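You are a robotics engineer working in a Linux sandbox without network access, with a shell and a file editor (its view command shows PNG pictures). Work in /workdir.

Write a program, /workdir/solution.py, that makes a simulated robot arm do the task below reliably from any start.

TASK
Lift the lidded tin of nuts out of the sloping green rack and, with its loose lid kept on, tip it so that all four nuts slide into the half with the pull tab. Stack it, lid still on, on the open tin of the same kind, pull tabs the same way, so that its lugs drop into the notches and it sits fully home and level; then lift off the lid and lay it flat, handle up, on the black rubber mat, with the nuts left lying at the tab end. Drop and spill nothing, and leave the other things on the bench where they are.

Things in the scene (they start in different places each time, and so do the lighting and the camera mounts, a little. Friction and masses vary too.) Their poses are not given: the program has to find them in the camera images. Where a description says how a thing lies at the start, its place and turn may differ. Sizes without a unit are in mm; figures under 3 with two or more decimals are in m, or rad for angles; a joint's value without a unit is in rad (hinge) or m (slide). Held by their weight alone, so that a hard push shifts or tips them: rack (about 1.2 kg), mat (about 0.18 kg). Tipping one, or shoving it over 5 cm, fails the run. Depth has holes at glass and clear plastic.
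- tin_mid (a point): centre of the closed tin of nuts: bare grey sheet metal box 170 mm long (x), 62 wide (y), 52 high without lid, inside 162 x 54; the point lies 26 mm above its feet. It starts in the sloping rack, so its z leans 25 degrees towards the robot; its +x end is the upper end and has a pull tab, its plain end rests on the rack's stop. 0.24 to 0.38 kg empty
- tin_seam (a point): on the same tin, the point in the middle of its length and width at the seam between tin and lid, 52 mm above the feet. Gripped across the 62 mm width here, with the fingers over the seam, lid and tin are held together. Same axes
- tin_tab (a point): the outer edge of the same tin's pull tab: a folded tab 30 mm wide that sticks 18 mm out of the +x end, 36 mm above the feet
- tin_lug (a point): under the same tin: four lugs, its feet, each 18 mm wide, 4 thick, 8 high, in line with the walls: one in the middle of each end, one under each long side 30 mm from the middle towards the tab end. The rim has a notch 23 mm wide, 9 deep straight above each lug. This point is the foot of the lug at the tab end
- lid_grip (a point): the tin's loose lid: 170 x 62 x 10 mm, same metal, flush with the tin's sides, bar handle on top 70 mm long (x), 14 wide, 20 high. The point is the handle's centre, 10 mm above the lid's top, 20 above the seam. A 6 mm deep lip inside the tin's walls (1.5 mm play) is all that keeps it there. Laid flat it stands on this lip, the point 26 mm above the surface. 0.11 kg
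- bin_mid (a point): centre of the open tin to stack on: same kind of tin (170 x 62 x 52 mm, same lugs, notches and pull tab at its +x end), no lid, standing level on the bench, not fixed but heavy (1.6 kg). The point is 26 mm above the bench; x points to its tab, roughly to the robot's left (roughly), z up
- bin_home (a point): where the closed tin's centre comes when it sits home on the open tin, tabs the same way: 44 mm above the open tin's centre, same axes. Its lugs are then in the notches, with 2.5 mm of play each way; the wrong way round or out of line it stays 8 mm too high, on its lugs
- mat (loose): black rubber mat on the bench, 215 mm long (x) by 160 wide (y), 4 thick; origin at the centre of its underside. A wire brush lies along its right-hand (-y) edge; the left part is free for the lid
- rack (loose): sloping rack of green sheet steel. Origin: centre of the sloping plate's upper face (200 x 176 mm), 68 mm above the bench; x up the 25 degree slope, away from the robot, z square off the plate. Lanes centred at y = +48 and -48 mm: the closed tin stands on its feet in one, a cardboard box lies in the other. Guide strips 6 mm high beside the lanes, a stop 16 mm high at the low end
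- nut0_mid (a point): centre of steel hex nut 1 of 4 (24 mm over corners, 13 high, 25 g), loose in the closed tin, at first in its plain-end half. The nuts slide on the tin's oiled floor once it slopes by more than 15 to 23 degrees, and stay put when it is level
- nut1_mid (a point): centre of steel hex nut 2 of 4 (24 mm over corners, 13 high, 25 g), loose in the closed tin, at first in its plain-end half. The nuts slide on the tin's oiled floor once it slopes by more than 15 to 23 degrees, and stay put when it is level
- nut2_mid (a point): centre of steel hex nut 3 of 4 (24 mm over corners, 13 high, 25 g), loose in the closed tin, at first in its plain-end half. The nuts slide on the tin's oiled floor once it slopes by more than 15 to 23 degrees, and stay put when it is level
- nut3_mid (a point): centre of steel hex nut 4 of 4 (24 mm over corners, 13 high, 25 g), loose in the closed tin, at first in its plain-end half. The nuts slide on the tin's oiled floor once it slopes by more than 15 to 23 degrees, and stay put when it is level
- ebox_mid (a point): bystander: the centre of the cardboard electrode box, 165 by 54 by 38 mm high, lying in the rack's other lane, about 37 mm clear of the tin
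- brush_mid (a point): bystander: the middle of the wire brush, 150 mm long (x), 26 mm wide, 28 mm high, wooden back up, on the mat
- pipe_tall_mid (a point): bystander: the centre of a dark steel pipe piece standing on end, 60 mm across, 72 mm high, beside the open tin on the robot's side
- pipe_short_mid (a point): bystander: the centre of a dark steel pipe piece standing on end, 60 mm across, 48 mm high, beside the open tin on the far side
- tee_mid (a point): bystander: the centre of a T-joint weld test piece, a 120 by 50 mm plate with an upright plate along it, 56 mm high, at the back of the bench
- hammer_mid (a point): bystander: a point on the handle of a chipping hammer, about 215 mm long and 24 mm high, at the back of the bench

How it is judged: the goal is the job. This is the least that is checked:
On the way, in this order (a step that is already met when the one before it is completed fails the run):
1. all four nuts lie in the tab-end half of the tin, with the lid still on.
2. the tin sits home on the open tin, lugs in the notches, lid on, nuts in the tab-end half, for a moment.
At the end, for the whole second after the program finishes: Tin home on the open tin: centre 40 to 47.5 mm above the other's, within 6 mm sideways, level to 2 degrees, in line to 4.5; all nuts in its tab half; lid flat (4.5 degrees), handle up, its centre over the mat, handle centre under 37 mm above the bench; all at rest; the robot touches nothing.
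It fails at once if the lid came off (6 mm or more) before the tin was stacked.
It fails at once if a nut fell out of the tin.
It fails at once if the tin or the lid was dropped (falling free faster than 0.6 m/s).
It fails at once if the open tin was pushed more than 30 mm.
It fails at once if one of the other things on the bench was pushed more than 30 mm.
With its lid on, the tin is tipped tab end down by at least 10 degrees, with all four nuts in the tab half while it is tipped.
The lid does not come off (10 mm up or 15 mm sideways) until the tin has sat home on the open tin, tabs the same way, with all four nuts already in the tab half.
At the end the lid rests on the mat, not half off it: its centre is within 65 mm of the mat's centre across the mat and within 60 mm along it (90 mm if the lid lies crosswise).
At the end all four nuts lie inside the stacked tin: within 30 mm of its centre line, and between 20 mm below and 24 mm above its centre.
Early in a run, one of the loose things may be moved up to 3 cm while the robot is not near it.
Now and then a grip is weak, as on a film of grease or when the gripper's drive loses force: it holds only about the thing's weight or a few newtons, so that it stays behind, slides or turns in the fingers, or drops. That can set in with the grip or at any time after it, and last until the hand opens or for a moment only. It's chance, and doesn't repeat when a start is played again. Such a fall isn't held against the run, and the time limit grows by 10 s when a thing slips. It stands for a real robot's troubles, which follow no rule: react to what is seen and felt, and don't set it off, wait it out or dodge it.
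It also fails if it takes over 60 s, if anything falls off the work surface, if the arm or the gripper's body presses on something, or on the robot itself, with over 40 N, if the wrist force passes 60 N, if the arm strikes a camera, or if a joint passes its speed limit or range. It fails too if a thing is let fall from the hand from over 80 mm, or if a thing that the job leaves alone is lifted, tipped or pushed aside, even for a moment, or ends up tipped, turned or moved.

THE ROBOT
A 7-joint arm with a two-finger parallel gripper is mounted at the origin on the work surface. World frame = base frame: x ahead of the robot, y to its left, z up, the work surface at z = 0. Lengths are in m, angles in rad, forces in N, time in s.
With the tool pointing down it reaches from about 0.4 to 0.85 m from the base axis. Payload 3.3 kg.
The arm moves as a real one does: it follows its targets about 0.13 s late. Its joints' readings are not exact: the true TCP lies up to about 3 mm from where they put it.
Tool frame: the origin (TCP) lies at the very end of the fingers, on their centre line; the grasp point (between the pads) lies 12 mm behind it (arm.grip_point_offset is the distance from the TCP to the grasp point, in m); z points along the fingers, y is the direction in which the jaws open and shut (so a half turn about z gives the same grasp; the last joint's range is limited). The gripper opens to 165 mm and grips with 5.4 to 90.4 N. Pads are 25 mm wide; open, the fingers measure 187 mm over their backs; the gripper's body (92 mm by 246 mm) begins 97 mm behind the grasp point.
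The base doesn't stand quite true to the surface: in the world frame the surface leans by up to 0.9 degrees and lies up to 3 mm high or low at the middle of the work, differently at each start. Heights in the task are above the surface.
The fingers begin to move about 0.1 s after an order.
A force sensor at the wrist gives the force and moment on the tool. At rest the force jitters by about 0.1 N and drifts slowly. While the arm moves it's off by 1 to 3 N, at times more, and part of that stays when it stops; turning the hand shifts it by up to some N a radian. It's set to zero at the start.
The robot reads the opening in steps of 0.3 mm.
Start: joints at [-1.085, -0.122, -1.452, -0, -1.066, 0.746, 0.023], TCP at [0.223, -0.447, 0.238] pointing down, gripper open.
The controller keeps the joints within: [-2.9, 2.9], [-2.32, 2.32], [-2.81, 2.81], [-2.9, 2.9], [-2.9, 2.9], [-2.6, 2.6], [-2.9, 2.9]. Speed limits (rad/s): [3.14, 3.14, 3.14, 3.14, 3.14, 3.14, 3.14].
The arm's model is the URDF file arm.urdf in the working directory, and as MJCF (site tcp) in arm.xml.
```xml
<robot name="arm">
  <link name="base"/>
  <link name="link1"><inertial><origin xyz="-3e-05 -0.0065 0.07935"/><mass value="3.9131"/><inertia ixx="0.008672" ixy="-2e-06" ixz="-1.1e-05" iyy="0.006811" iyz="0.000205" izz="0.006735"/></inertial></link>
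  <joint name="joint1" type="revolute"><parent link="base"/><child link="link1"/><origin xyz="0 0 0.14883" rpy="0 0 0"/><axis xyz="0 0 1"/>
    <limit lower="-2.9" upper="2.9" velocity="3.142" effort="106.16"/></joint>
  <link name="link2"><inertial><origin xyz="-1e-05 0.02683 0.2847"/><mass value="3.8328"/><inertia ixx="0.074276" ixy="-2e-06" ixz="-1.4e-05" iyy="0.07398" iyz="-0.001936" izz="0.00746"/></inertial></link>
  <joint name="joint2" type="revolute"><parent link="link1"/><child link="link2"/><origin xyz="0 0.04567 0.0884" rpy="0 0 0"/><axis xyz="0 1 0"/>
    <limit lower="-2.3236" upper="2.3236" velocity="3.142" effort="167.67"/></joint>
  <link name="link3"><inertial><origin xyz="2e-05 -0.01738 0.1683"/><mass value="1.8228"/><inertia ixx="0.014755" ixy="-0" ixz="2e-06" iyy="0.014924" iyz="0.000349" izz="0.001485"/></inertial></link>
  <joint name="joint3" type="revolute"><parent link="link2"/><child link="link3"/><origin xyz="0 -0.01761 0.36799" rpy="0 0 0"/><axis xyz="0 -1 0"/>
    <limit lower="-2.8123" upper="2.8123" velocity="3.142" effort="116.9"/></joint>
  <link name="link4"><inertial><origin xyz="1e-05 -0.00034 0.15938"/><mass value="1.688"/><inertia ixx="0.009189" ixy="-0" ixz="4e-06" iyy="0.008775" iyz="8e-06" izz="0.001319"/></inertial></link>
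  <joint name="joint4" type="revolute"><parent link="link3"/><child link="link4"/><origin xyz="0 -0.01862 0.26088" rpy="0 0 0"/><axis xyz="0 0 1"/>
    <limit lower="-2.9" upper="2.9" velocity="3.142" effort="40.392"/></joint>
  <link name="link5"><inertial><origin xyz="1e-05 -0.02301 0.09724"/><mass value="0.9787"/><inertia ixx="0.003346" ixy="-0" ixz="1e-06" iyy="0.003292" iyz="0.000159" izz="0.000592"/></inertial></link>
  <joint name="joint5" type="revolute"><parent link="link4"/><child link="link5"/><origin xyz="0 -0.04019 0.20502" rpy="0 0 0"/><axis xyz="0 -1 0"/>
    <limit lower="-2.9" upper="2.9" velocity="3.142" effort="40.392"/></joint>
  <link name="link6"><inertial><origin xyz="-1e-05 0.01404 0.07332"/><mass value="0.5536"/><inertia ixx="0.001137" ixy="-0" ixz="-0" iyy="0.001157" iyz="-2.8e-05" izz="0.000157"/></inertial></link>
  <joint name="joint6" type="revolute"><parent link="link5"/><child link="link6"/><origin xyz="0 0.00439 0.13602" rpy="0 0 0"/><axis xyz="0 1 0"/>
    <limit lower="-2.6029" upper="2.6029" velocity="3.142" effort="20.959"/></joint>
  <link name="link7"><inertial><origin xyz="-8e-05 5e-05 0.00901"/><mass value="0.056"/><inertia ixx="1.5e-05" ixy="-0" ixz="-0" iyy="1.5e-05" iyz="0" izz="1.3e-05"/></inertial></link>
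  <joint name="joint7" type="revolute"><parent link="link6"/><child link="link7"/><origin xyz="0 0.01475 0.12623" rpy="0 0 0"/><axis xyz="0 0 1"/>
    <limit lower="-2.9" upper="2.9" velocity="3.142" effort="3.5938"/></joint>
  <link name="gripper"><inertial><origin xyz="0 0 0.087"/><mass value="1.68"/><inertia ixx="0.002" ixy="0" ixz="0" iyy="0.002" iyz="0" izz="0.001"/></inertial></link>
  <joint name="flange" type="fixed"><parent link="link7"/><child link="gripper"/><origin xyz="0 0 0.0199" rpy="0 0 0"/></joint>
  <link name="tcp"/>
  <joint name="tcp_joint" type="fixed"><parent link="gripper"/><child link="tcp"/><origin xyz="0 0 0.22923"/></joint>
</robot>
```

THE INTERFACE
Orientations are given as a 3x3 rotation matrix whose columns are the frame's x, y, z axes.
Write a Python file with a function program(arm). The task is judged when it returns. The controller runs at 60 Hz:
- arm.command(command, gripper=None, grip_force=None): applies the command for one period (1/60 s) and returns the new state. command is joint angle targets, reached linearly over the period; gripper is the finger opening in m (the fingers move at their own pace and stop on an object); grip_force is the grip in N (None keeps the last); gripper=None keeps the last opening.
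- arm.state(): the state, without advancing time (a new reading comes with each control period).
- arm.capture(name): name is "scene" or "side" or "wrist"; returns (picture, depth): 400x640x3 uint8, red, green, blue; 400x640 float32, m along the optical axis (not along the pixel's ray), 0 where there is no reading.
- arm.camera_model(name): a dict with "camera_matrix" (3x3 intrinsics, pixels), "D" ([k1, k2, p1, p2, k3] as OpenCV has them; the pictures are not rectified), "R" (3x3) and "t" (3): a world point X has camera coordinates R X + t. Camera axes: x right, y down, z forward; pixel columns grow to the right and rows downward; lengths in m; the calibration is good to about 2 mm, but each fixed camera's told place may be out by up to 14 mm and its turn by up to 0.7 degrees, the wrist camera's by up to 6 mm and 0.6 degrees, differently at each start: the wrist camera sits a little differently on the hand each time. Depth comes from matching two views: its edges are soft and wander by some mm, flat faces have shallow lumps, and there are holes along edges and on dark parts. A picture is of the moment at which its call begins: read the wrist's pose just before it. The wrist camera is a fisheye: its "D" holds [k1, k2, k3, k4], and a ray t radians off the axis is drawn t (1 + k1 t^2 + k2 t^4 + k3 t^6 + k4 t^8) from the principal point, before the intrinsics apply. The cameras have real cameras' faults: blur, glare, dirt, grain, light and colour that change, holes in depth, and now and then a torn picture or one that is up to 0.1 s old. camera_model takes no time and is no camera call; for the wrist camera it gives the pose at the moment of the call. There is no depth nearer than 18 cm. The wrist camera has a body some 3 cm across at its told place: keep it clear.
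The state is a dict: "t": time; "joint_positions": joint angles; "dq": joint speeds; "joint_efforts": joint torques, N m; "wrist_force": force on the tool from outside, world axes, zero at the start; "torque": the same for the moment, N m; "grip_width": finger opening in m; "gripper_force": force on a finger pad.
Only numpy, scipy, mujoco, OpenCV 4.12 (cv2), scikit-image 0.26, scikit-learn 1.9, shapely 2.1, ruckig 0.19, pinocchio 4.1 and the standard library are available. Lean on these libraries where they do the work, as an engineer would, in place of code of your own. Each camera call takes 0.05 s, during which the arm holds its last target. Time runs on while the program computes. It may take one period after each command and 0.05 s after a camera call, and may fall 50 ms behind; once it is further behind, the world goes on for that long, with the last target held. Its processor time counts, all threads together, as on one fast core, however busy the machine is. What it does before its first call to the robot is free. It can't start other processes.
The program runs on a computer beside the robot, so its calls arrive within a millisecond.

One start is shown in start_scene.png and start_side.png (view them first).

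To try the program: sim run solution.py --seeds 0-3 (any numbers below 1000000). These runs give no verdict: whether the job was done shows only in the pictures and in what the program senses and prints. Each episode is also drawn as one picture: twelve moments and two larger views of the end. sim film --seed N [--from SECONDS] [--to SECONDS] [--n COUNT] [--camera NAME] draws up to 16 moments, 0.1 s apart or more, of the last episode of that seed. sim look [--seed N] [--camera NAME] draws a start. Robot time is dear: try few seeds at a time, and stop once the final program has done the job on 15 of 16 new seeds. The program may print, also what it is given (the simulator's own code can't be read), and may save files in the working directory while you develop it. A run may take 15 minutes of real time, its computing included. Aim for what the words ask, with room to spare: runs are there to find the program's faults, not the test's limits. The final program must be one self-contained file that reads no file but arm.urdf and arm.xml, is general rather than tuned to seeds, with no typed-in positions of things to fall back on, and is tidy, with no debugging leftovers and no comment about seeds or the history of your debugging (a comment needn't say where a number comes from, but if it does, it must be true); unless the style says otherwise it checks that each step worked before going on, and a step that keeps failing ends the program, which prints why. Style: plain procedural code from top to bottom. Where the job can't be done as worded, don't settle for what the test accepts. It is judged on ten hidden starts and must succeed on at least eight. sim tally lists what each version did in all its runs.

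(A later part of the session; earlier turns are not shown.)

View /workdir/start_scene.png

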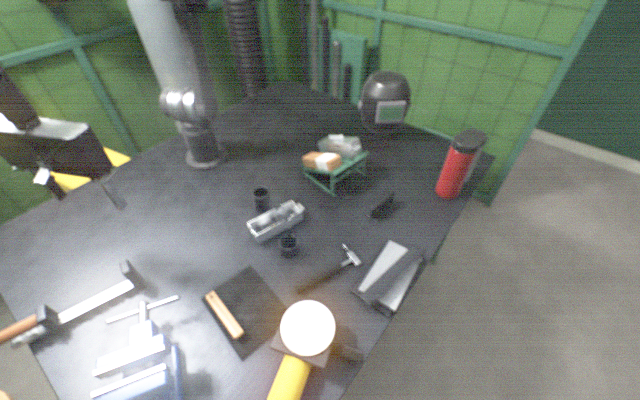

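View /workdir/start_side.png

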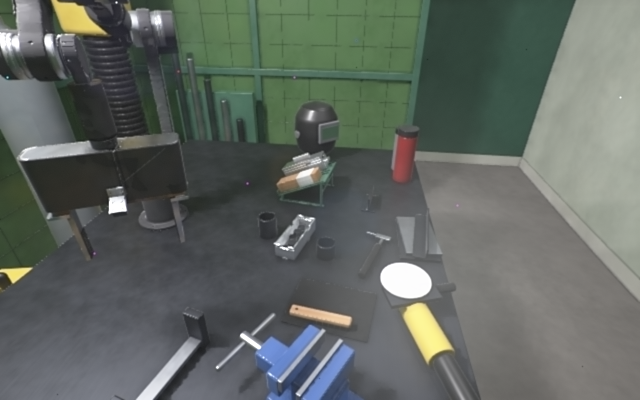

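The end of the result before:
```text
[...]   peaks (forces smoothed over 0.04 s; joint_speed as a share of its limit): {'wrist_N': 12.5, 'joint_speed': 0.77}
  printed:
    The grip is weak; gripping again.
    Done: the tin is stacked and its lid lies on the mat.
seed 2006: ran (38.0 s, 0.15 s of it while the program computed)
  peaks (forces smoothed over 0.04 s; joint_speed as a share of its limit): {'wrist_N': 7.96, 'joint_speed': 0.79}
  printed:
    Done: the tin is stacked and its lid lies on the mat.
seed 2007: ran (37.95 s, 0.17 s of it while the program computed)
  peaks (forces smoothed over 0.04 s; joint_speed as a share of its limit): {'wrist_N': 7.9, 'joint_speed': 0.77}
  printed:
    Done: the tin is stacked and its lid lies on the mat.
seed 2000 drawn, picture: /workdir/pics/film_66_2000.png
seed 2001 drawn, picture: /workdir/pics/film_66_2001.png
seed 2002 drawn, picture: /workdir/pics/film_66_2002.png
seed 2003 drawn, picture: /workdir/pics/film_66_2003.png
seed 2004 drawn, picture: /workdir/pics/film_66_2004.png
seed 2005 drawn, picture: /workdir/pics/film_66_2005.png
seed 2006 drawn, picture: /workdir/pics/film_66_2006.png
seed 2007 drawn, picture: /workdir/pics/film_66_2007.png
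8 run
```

```bash
cd /workdir; sim run solution.py --seeds 2008-2015 | grep -v drawn; cat > dev/ends.py <<'E'
import cv2,numpy as np,glob,sys
for name,seeds in (('a',range(2000,2008)),('b',range(2008,2016))):
    ims=[]
    for s in seeds:
        I=cv2.imread(sorted(glob.glob(f'/workdir/pics/film_*_{s}.png'))[-1])
        w=cv2.resize(I[740:930,220:400],None,fx=1.9,fy=1.9)[:360];sd=cv2.resize(I[810:1080,780:1080],None,fx=2,fy=2)
        t=np.zeros((540,940,3),'u1');t[:360,:340]=w[:,:340];t[:,340:]=sd;cv2.putText(t,str(s),(10,420),0,1,(255,255,255),2);ims.append(t)
    cv2.imwrite(f'/workdir/pics/{name}.png',np.vstack([np.hstack(ims[i:i+2]) for i in range(0,8,2)]))
E
python3 dev/ends.py
```

View /workdir/pics/a.png

View /workdir/pics/b.png

```text
seed 2008: ran (39.18 s, 0.28 s of it while the program computed)
  peaks (forces smoothed over 0.04 s; joint_speed as a share of its limit): {'wrist_N': 12.23, 'joint_speed': 0.77}
  printed:
    Done: the tin is stacked and its lid lies on the mat.
seed 2009: ran (42.78 s, 0.33 s of it while the program computed)
  peaks (forces smoothed over 0.04 s; joint_speed as a share of its limit): {'wrist_N': 7.73, 'joint_speed': 0.78}
  printed:
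    Done: the tin is stacked and its lid lies on the mat.
seed 2010: ran (43.06 s, 0.28 s of it while the program computed)
  peaks (forces smoothed over 0.04 s; joint_speed as a share of its limit): {'wrist_N': 10.0, 'joint_speed': 0.78}
  printed:
    The grip is weak; gripping again.
    The grip is weak; gripping again.
    The grip is weak; gripping again.
    Done: the tin is stacked and its lid lies on the mat.
seed 2011: ran (40.08 s, 0.12 s of it while the program computed)
  peaks (forces smoothed over 0.04 s; joint_speed as a share of its limit): {'wrist_N': 10.39, 'joint_speed': 0.77}
  printed:
    The grip is weak; gripping again.
    Done: the tin is stacked and its lid lies on the mat.
seed 2012: ran (38.09 s, 0.24 s of it while the program computed)
  peaks (forces smoothed over 0.04 s; joint_speed as a share of its limit): {'wrist_N': 12.21, 'joint_speed': 0.78}
  printed:
    Done: the tin is stacked and its lid lies on the mat.
seed 2013: ran (39.43 s, 0.28 s of it while the program computed)
  peaks (forces smoothed over 0.04 s; joint_speed as a share of its limit): {'wrist_N': 8.19, 'joint_speed': 0.78}
  printed:
    Done: the tin is stacked and its lid lies on the mat.
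seed 2014: ran (38.28 s, 0.21 s of it while the program computed)
  peaks (forces smoothed over 0.04 s; joint_speed as a share of its limit): {'wrist_N': 11.68, 'joint_speed': 0.77}
  printed:
    Done: the tin is stacked and its lid lies on the mat.
seed 2015: ran (38.13 s, 0.16 s of it while the program computed)
  peaks (forces smoothed over 0.04 s; joint_speed as a share of its limit): {'wrist_N': 8.03, 'joint_speed': 0.77}
  printed:
    Done: the tin is stacked and its lid lies on the mat.
8 run
```

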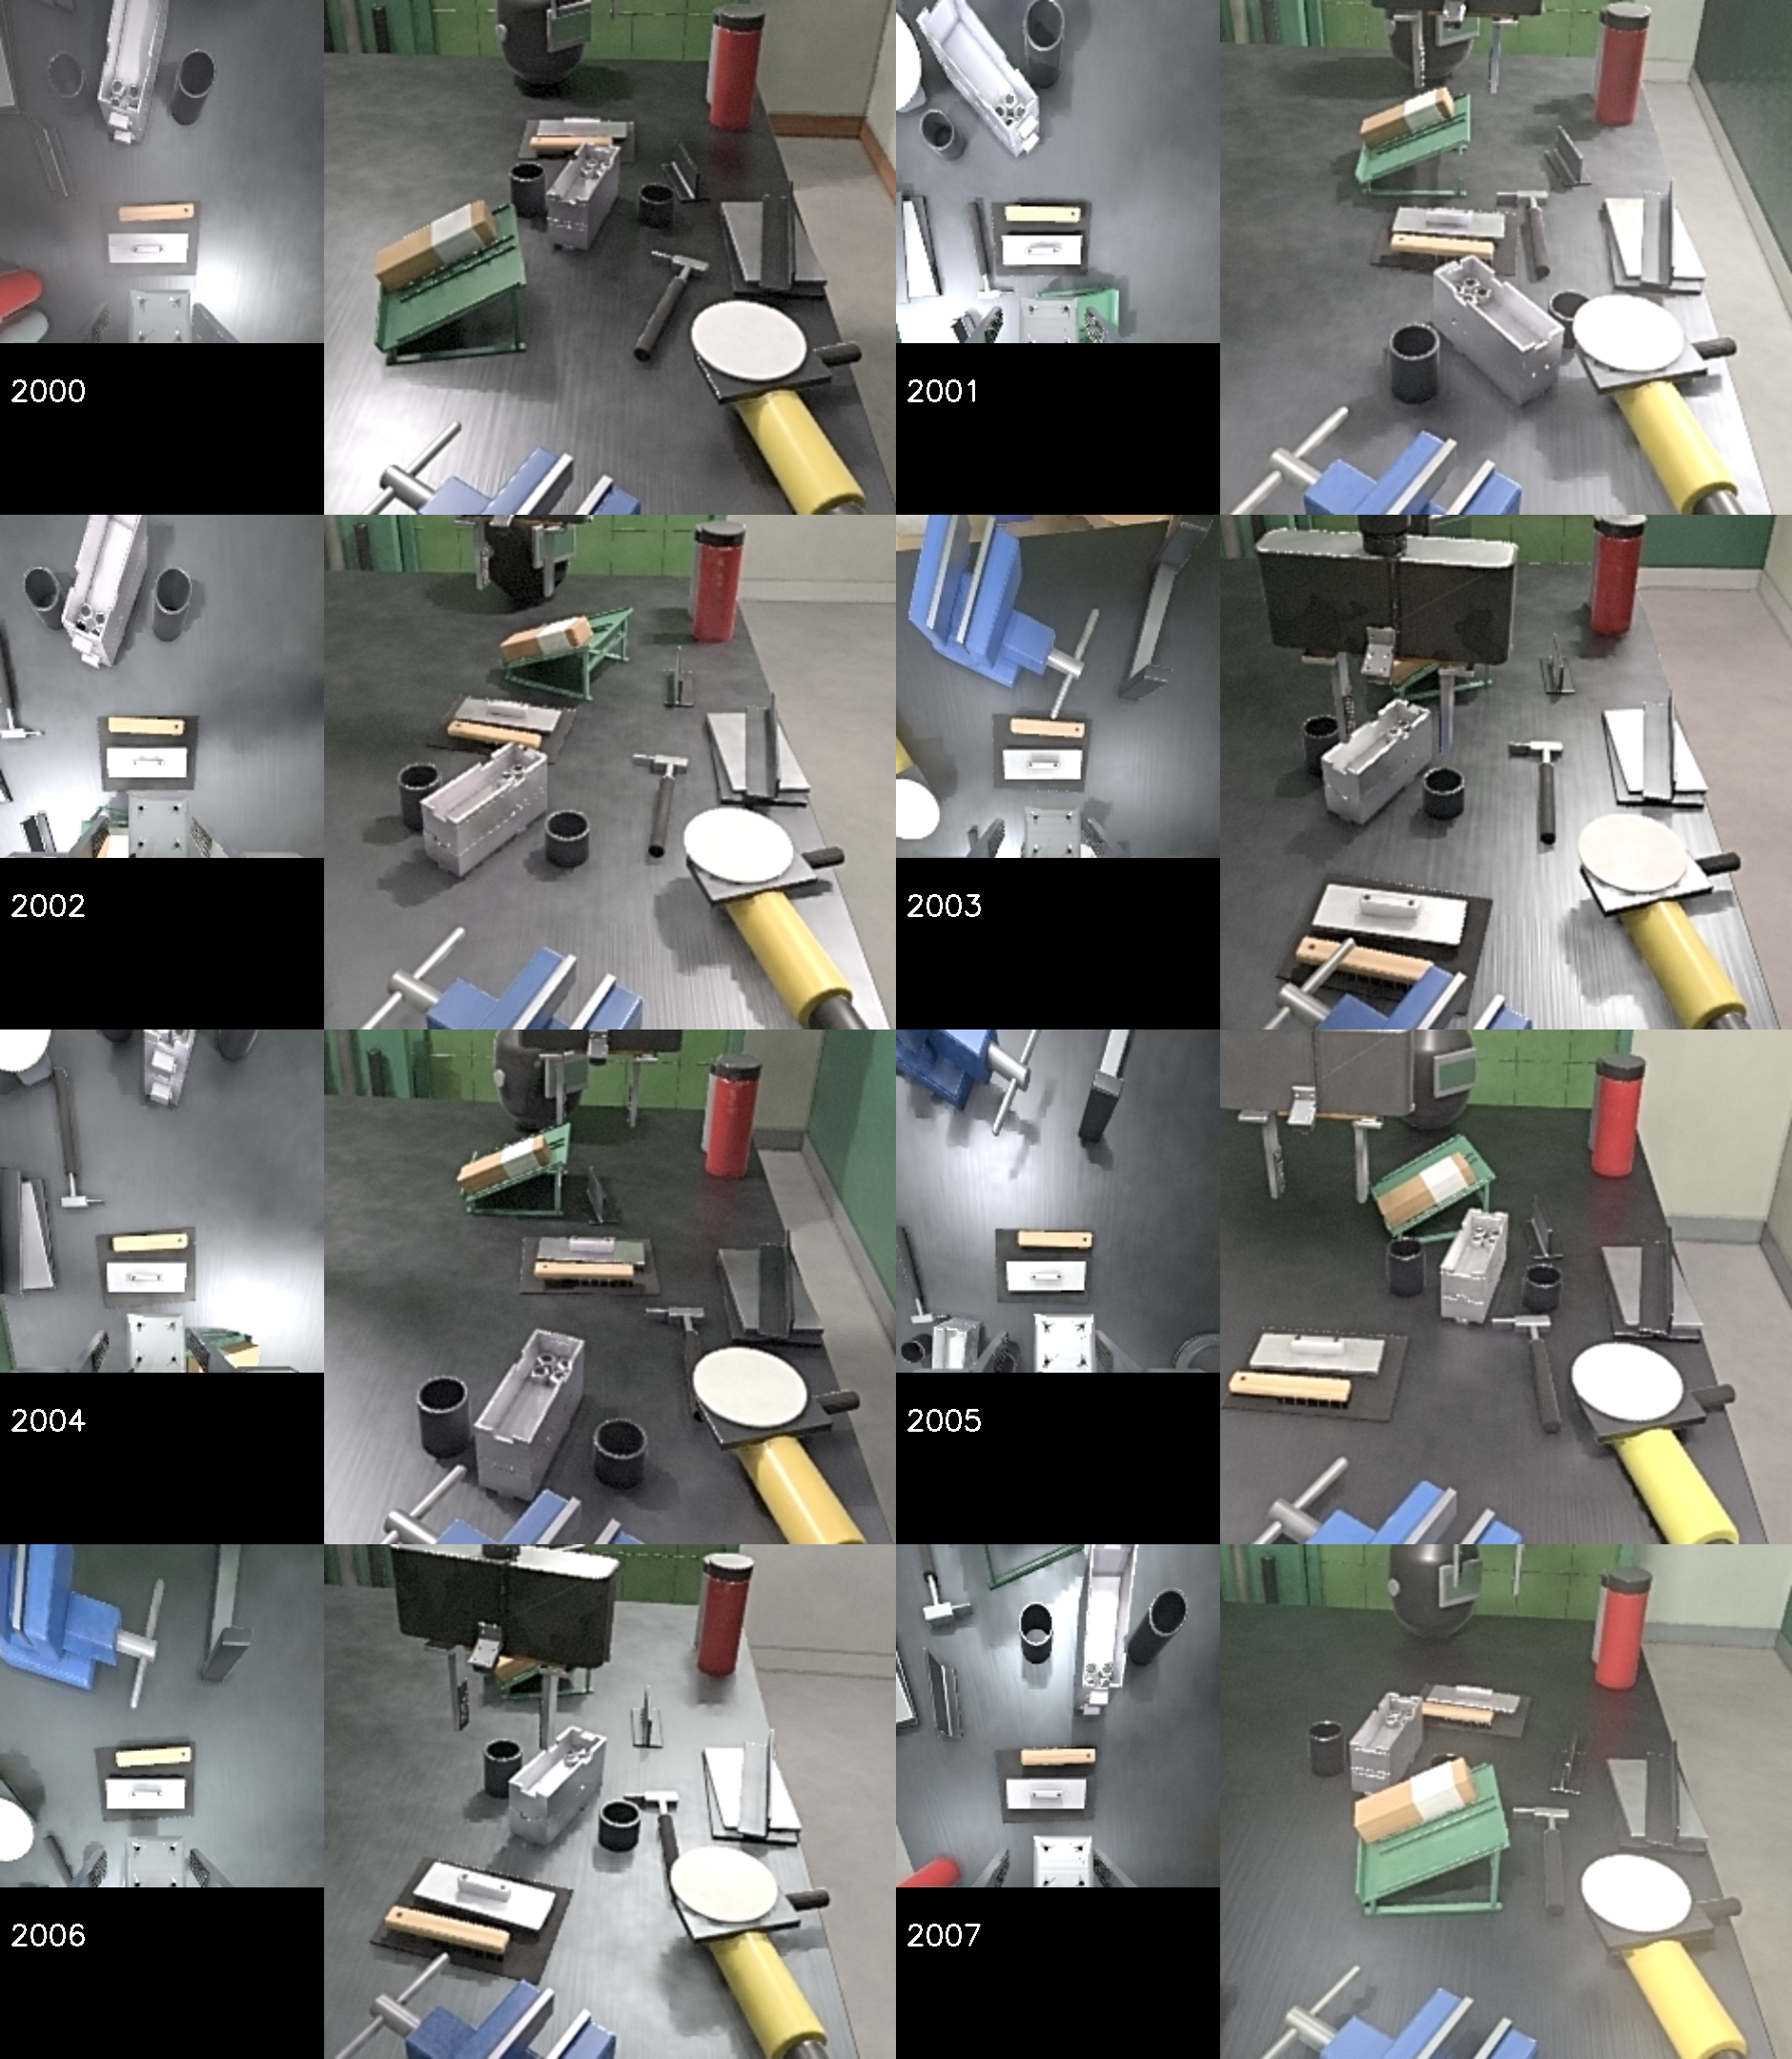

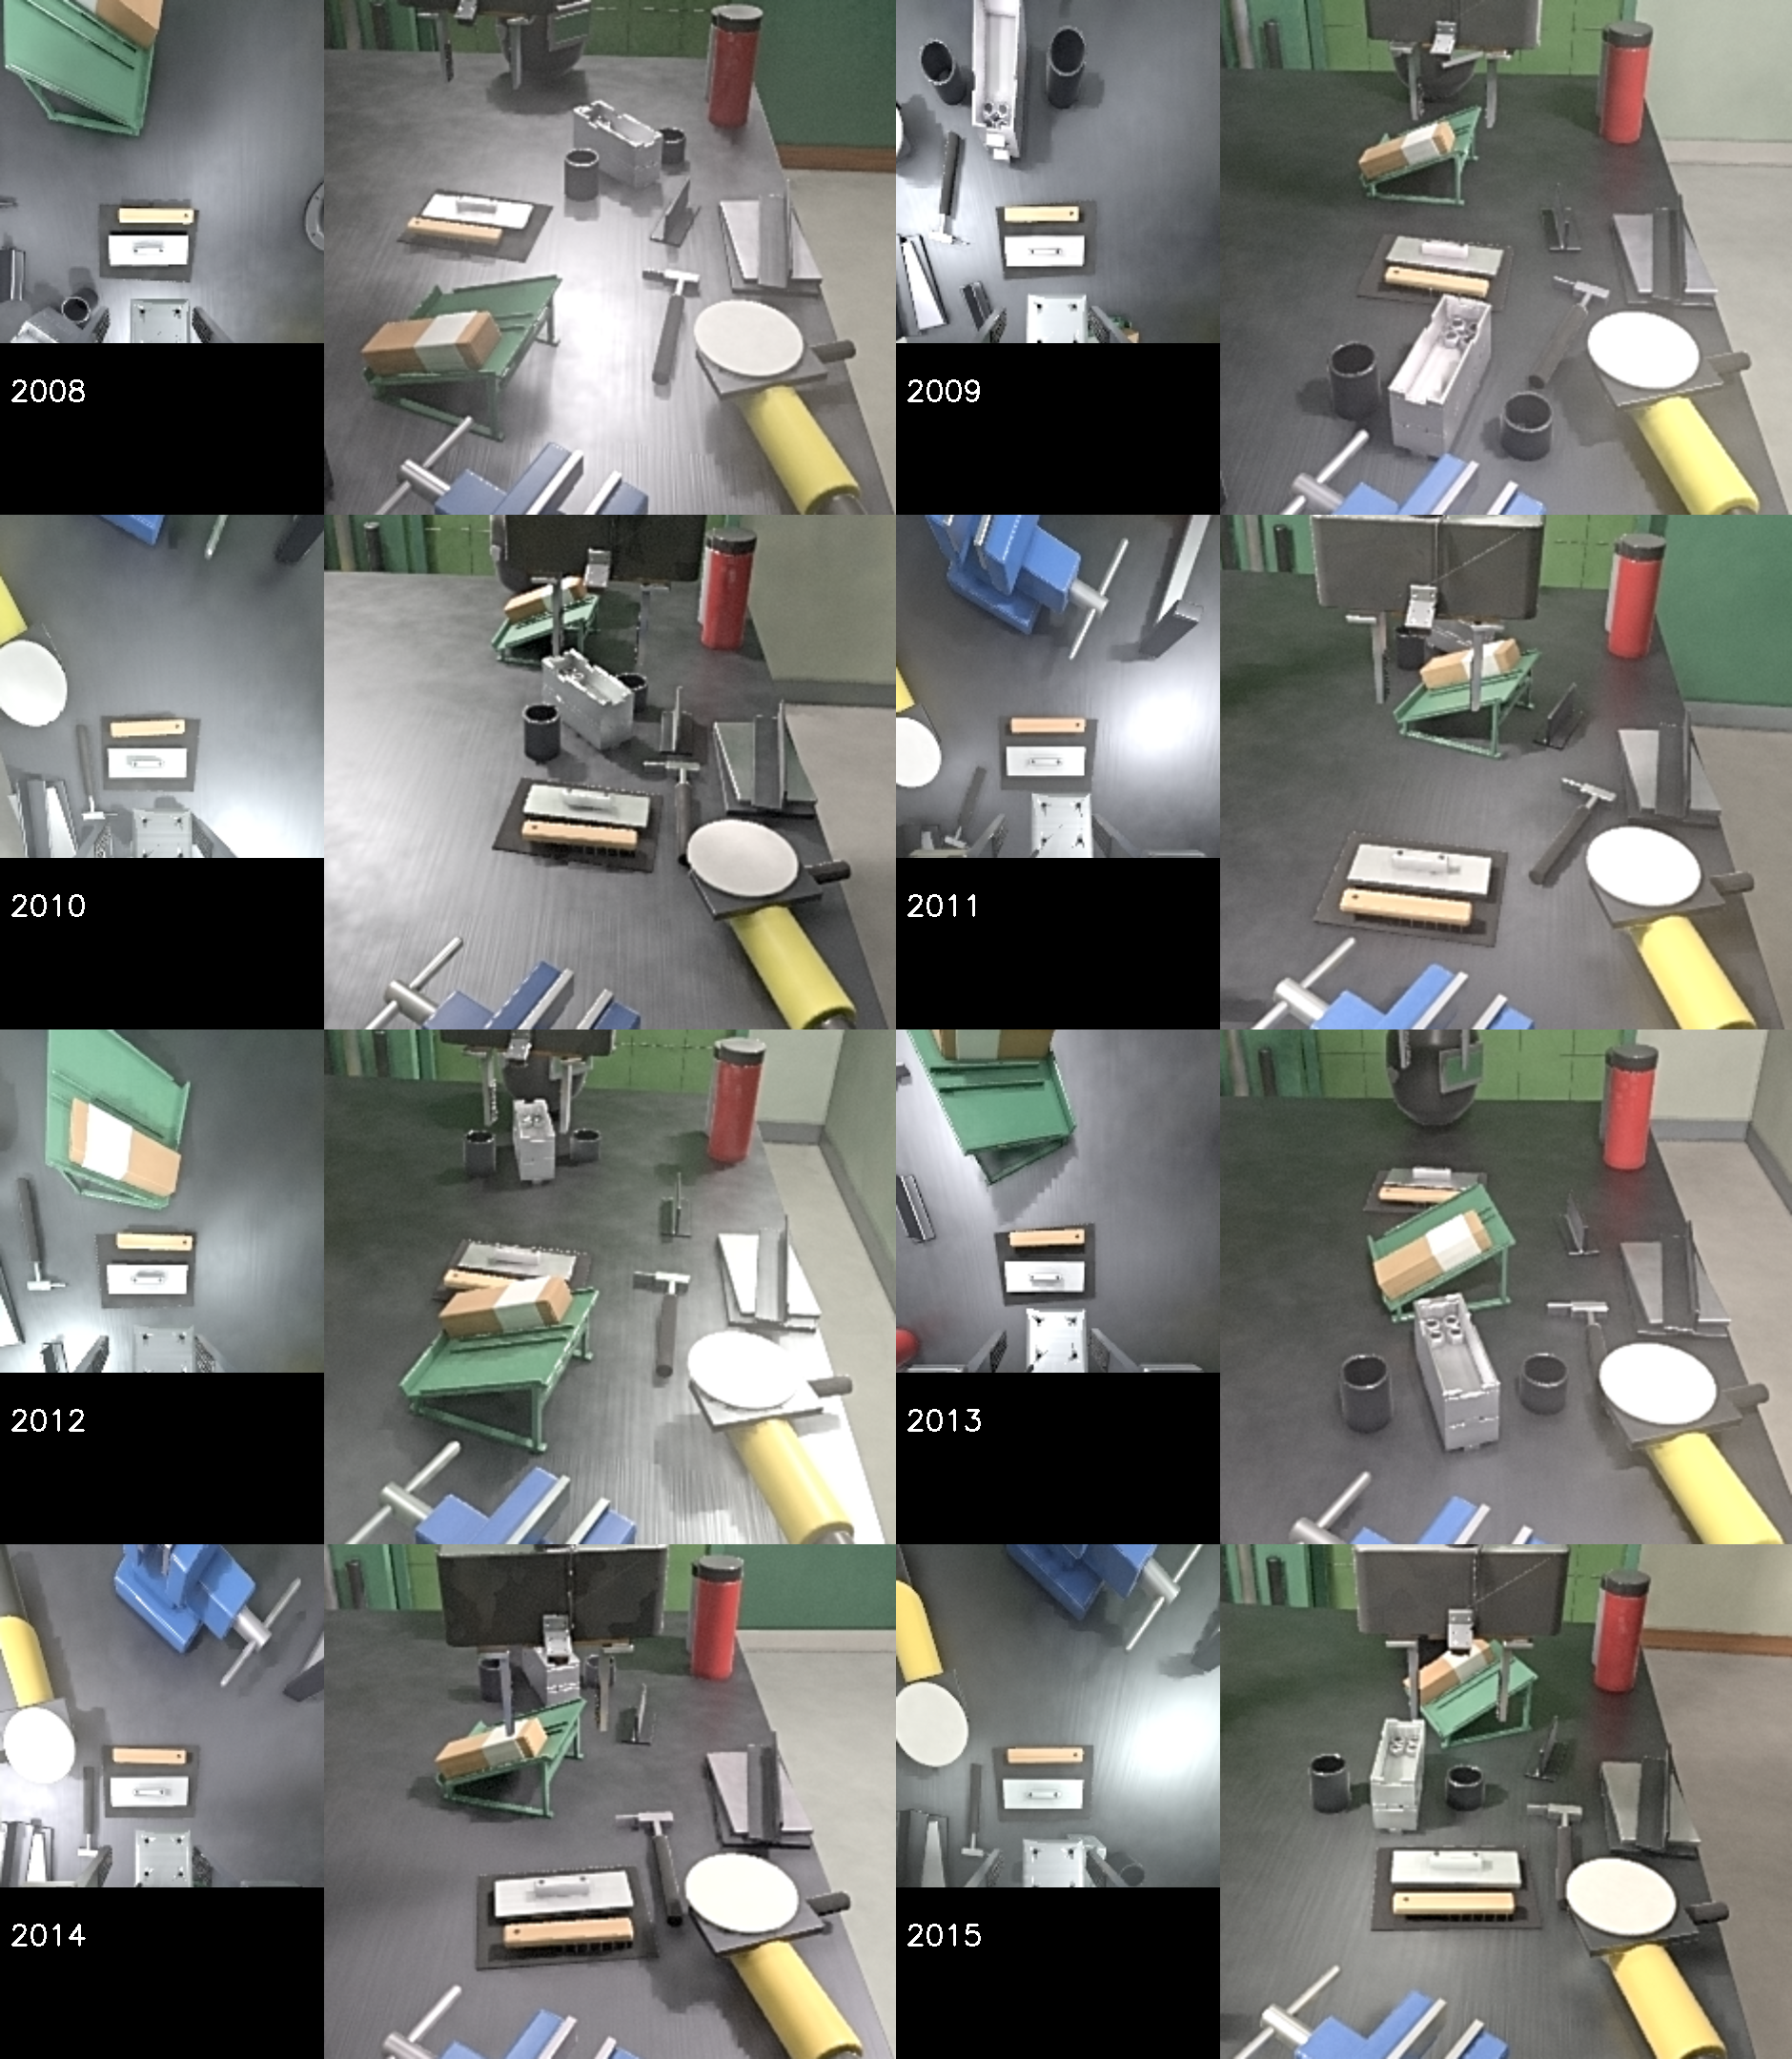

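```bash
cd /workdir; sim tally solution.py; sim tally | tail -25; rm -rf data __pycache__; grep -nE "seed|debug|open\(" solution.py; wc -l solution.py
```

```text
versions 1-4: 12 runs
version 5, dev/probe.py: 8 runs, on seeds 2-9; peak wrist force 29 N, highest fall 8 mm, largest shift of a thing to be left alone 6 mm
version 6, dev/run.py: 4 runs, on seeds 107-110; peak wrist force 18 N, highest fall 9 mm, largest shift of a thing to be left alone 2 mm
version 7, dev/run.py: 8 runs, on seeds 109-116; peak wrist force 15 N, highest fall 9 mm, largest shift of a thing to be left alone 2 mm
version 8, dev/runA.py: 1 runs, on seeds 110; peak wrist force 16 N, highest fall 8 mm, largest shift of a thing to be left alone 2 mm
version 9, dev/runB.py: 1 runs, on seeds 0; peak wrist force 14 N, highest fall 9 mm, largest shift of a thing to be left alone 1 mm
version 10, dev/runC.py: 1 runs, on seeds 3; peak wrist force 15 N, highest fall 7 mm, largest shift of a thing to be left alone 0 mm
version 11, dev/runD.py: 6 runs, on seeds 3,117-121; peak wrist force 8 N, highest fall 9 mm, largest shift of a thing to be left alone 6 mm
version 12, dev/runD.py: 6 runs, on seeds 119-124; peak wrist force 8 N, highest fall 9 mm, largest shift of a thing to be left alone 2 mm
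version 13, dev/run.py: 8 runs, on seeds 112,125-131; peak wrist force 42 N, highest fall 9 mm, largest shift of a thing to be left alone 2 mm
version 14, dev/run.py: 2 runs, on seeds 112,130; peak wrist force 13 N, highest fall 8 mm, largest shift of a thing to be left alone 0 mm
version 15, dev/runE.py: 1 runs, on seeds 108; peak wrist force 10 N, highest fall 6 mm, largest shift of a thing to be left alone 1 mm
version 16, solution.py as it stands: 16 runs, on seeds 2000-2015; peak wrist force 12 N, highest fall 9 mm, largest shift of a thing to be left alone 2 mm
versions 1-4: 12 runs
version 5, dev/probe.py: 8 runs, on seeds 2-9; peak wrist force 29 N, highest fall 8 mm, largest shift of a thing to be left alone 6 mm
version 6, dev/run.py: 4 runs, on seeds 107-110; peak wrist force 18 N, highest fall 9 mm, largest shift of a thing to be left alone 2 mm
version 7, dev/run.py: 8 runs, on seeds 109-116; peak wrist force 15 N, highest fall 9 mm, largest shift of a thing to be left alone 2 mm
version 8, dev/runA.py: 1 runs, on seeds 110; peak wrist force 16 N, highest fall 8 mm, largest shift of a thing to be left alone 2 mm
version 9, dev/runB.py: 1 runs, on seeds 0; peak wrist force 14 N, highest fall 9 mm, largest shift of a thing to be left alone 1 mm
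version 10, dev/runC.py: 1 runs, on seeds 3; peak wrist force 15 N, highest fall 7 mm, largest shift of a thing to be left alone 0 mm
version 11, dev/runD.py: 6 runs, on seeds 3,117-121; peak wrist force 8 N, highest fall 9 mm, largest shift of a thing to be left alone 6 mm
version 12, dev/runD.py: 6 runs, on seeds 119-124; peak wrist force 8 N, highest fall 9 mm, largest shift of a thing to be left alone 2 mm
version 13, dev/run.py: 8 runs, on seeds 112,125-131; peak wrist force 42 N, highest fall 9 mm, largest shift of a thing to be left alone 2 mm
version 14, dev/run.py: 2 runs, on seeds 112,130; peak wrist force 13 N, highest fall 8 mm, largest shift of a thing to be left alone 0 mm
version 15, dev/runE.py: 1 runs, on seeds 108; peak wrist force 10 N, highest fall 6 mm, largest shift of a thing to be left alone 1 mm
version 16, solution.py as it stands: 16 runs, on seeds 2000-2015; peak wrist force 12 N, highest fall 9 mm, largest shift of a thing to be left alone 2 mm
853 solution.py
```

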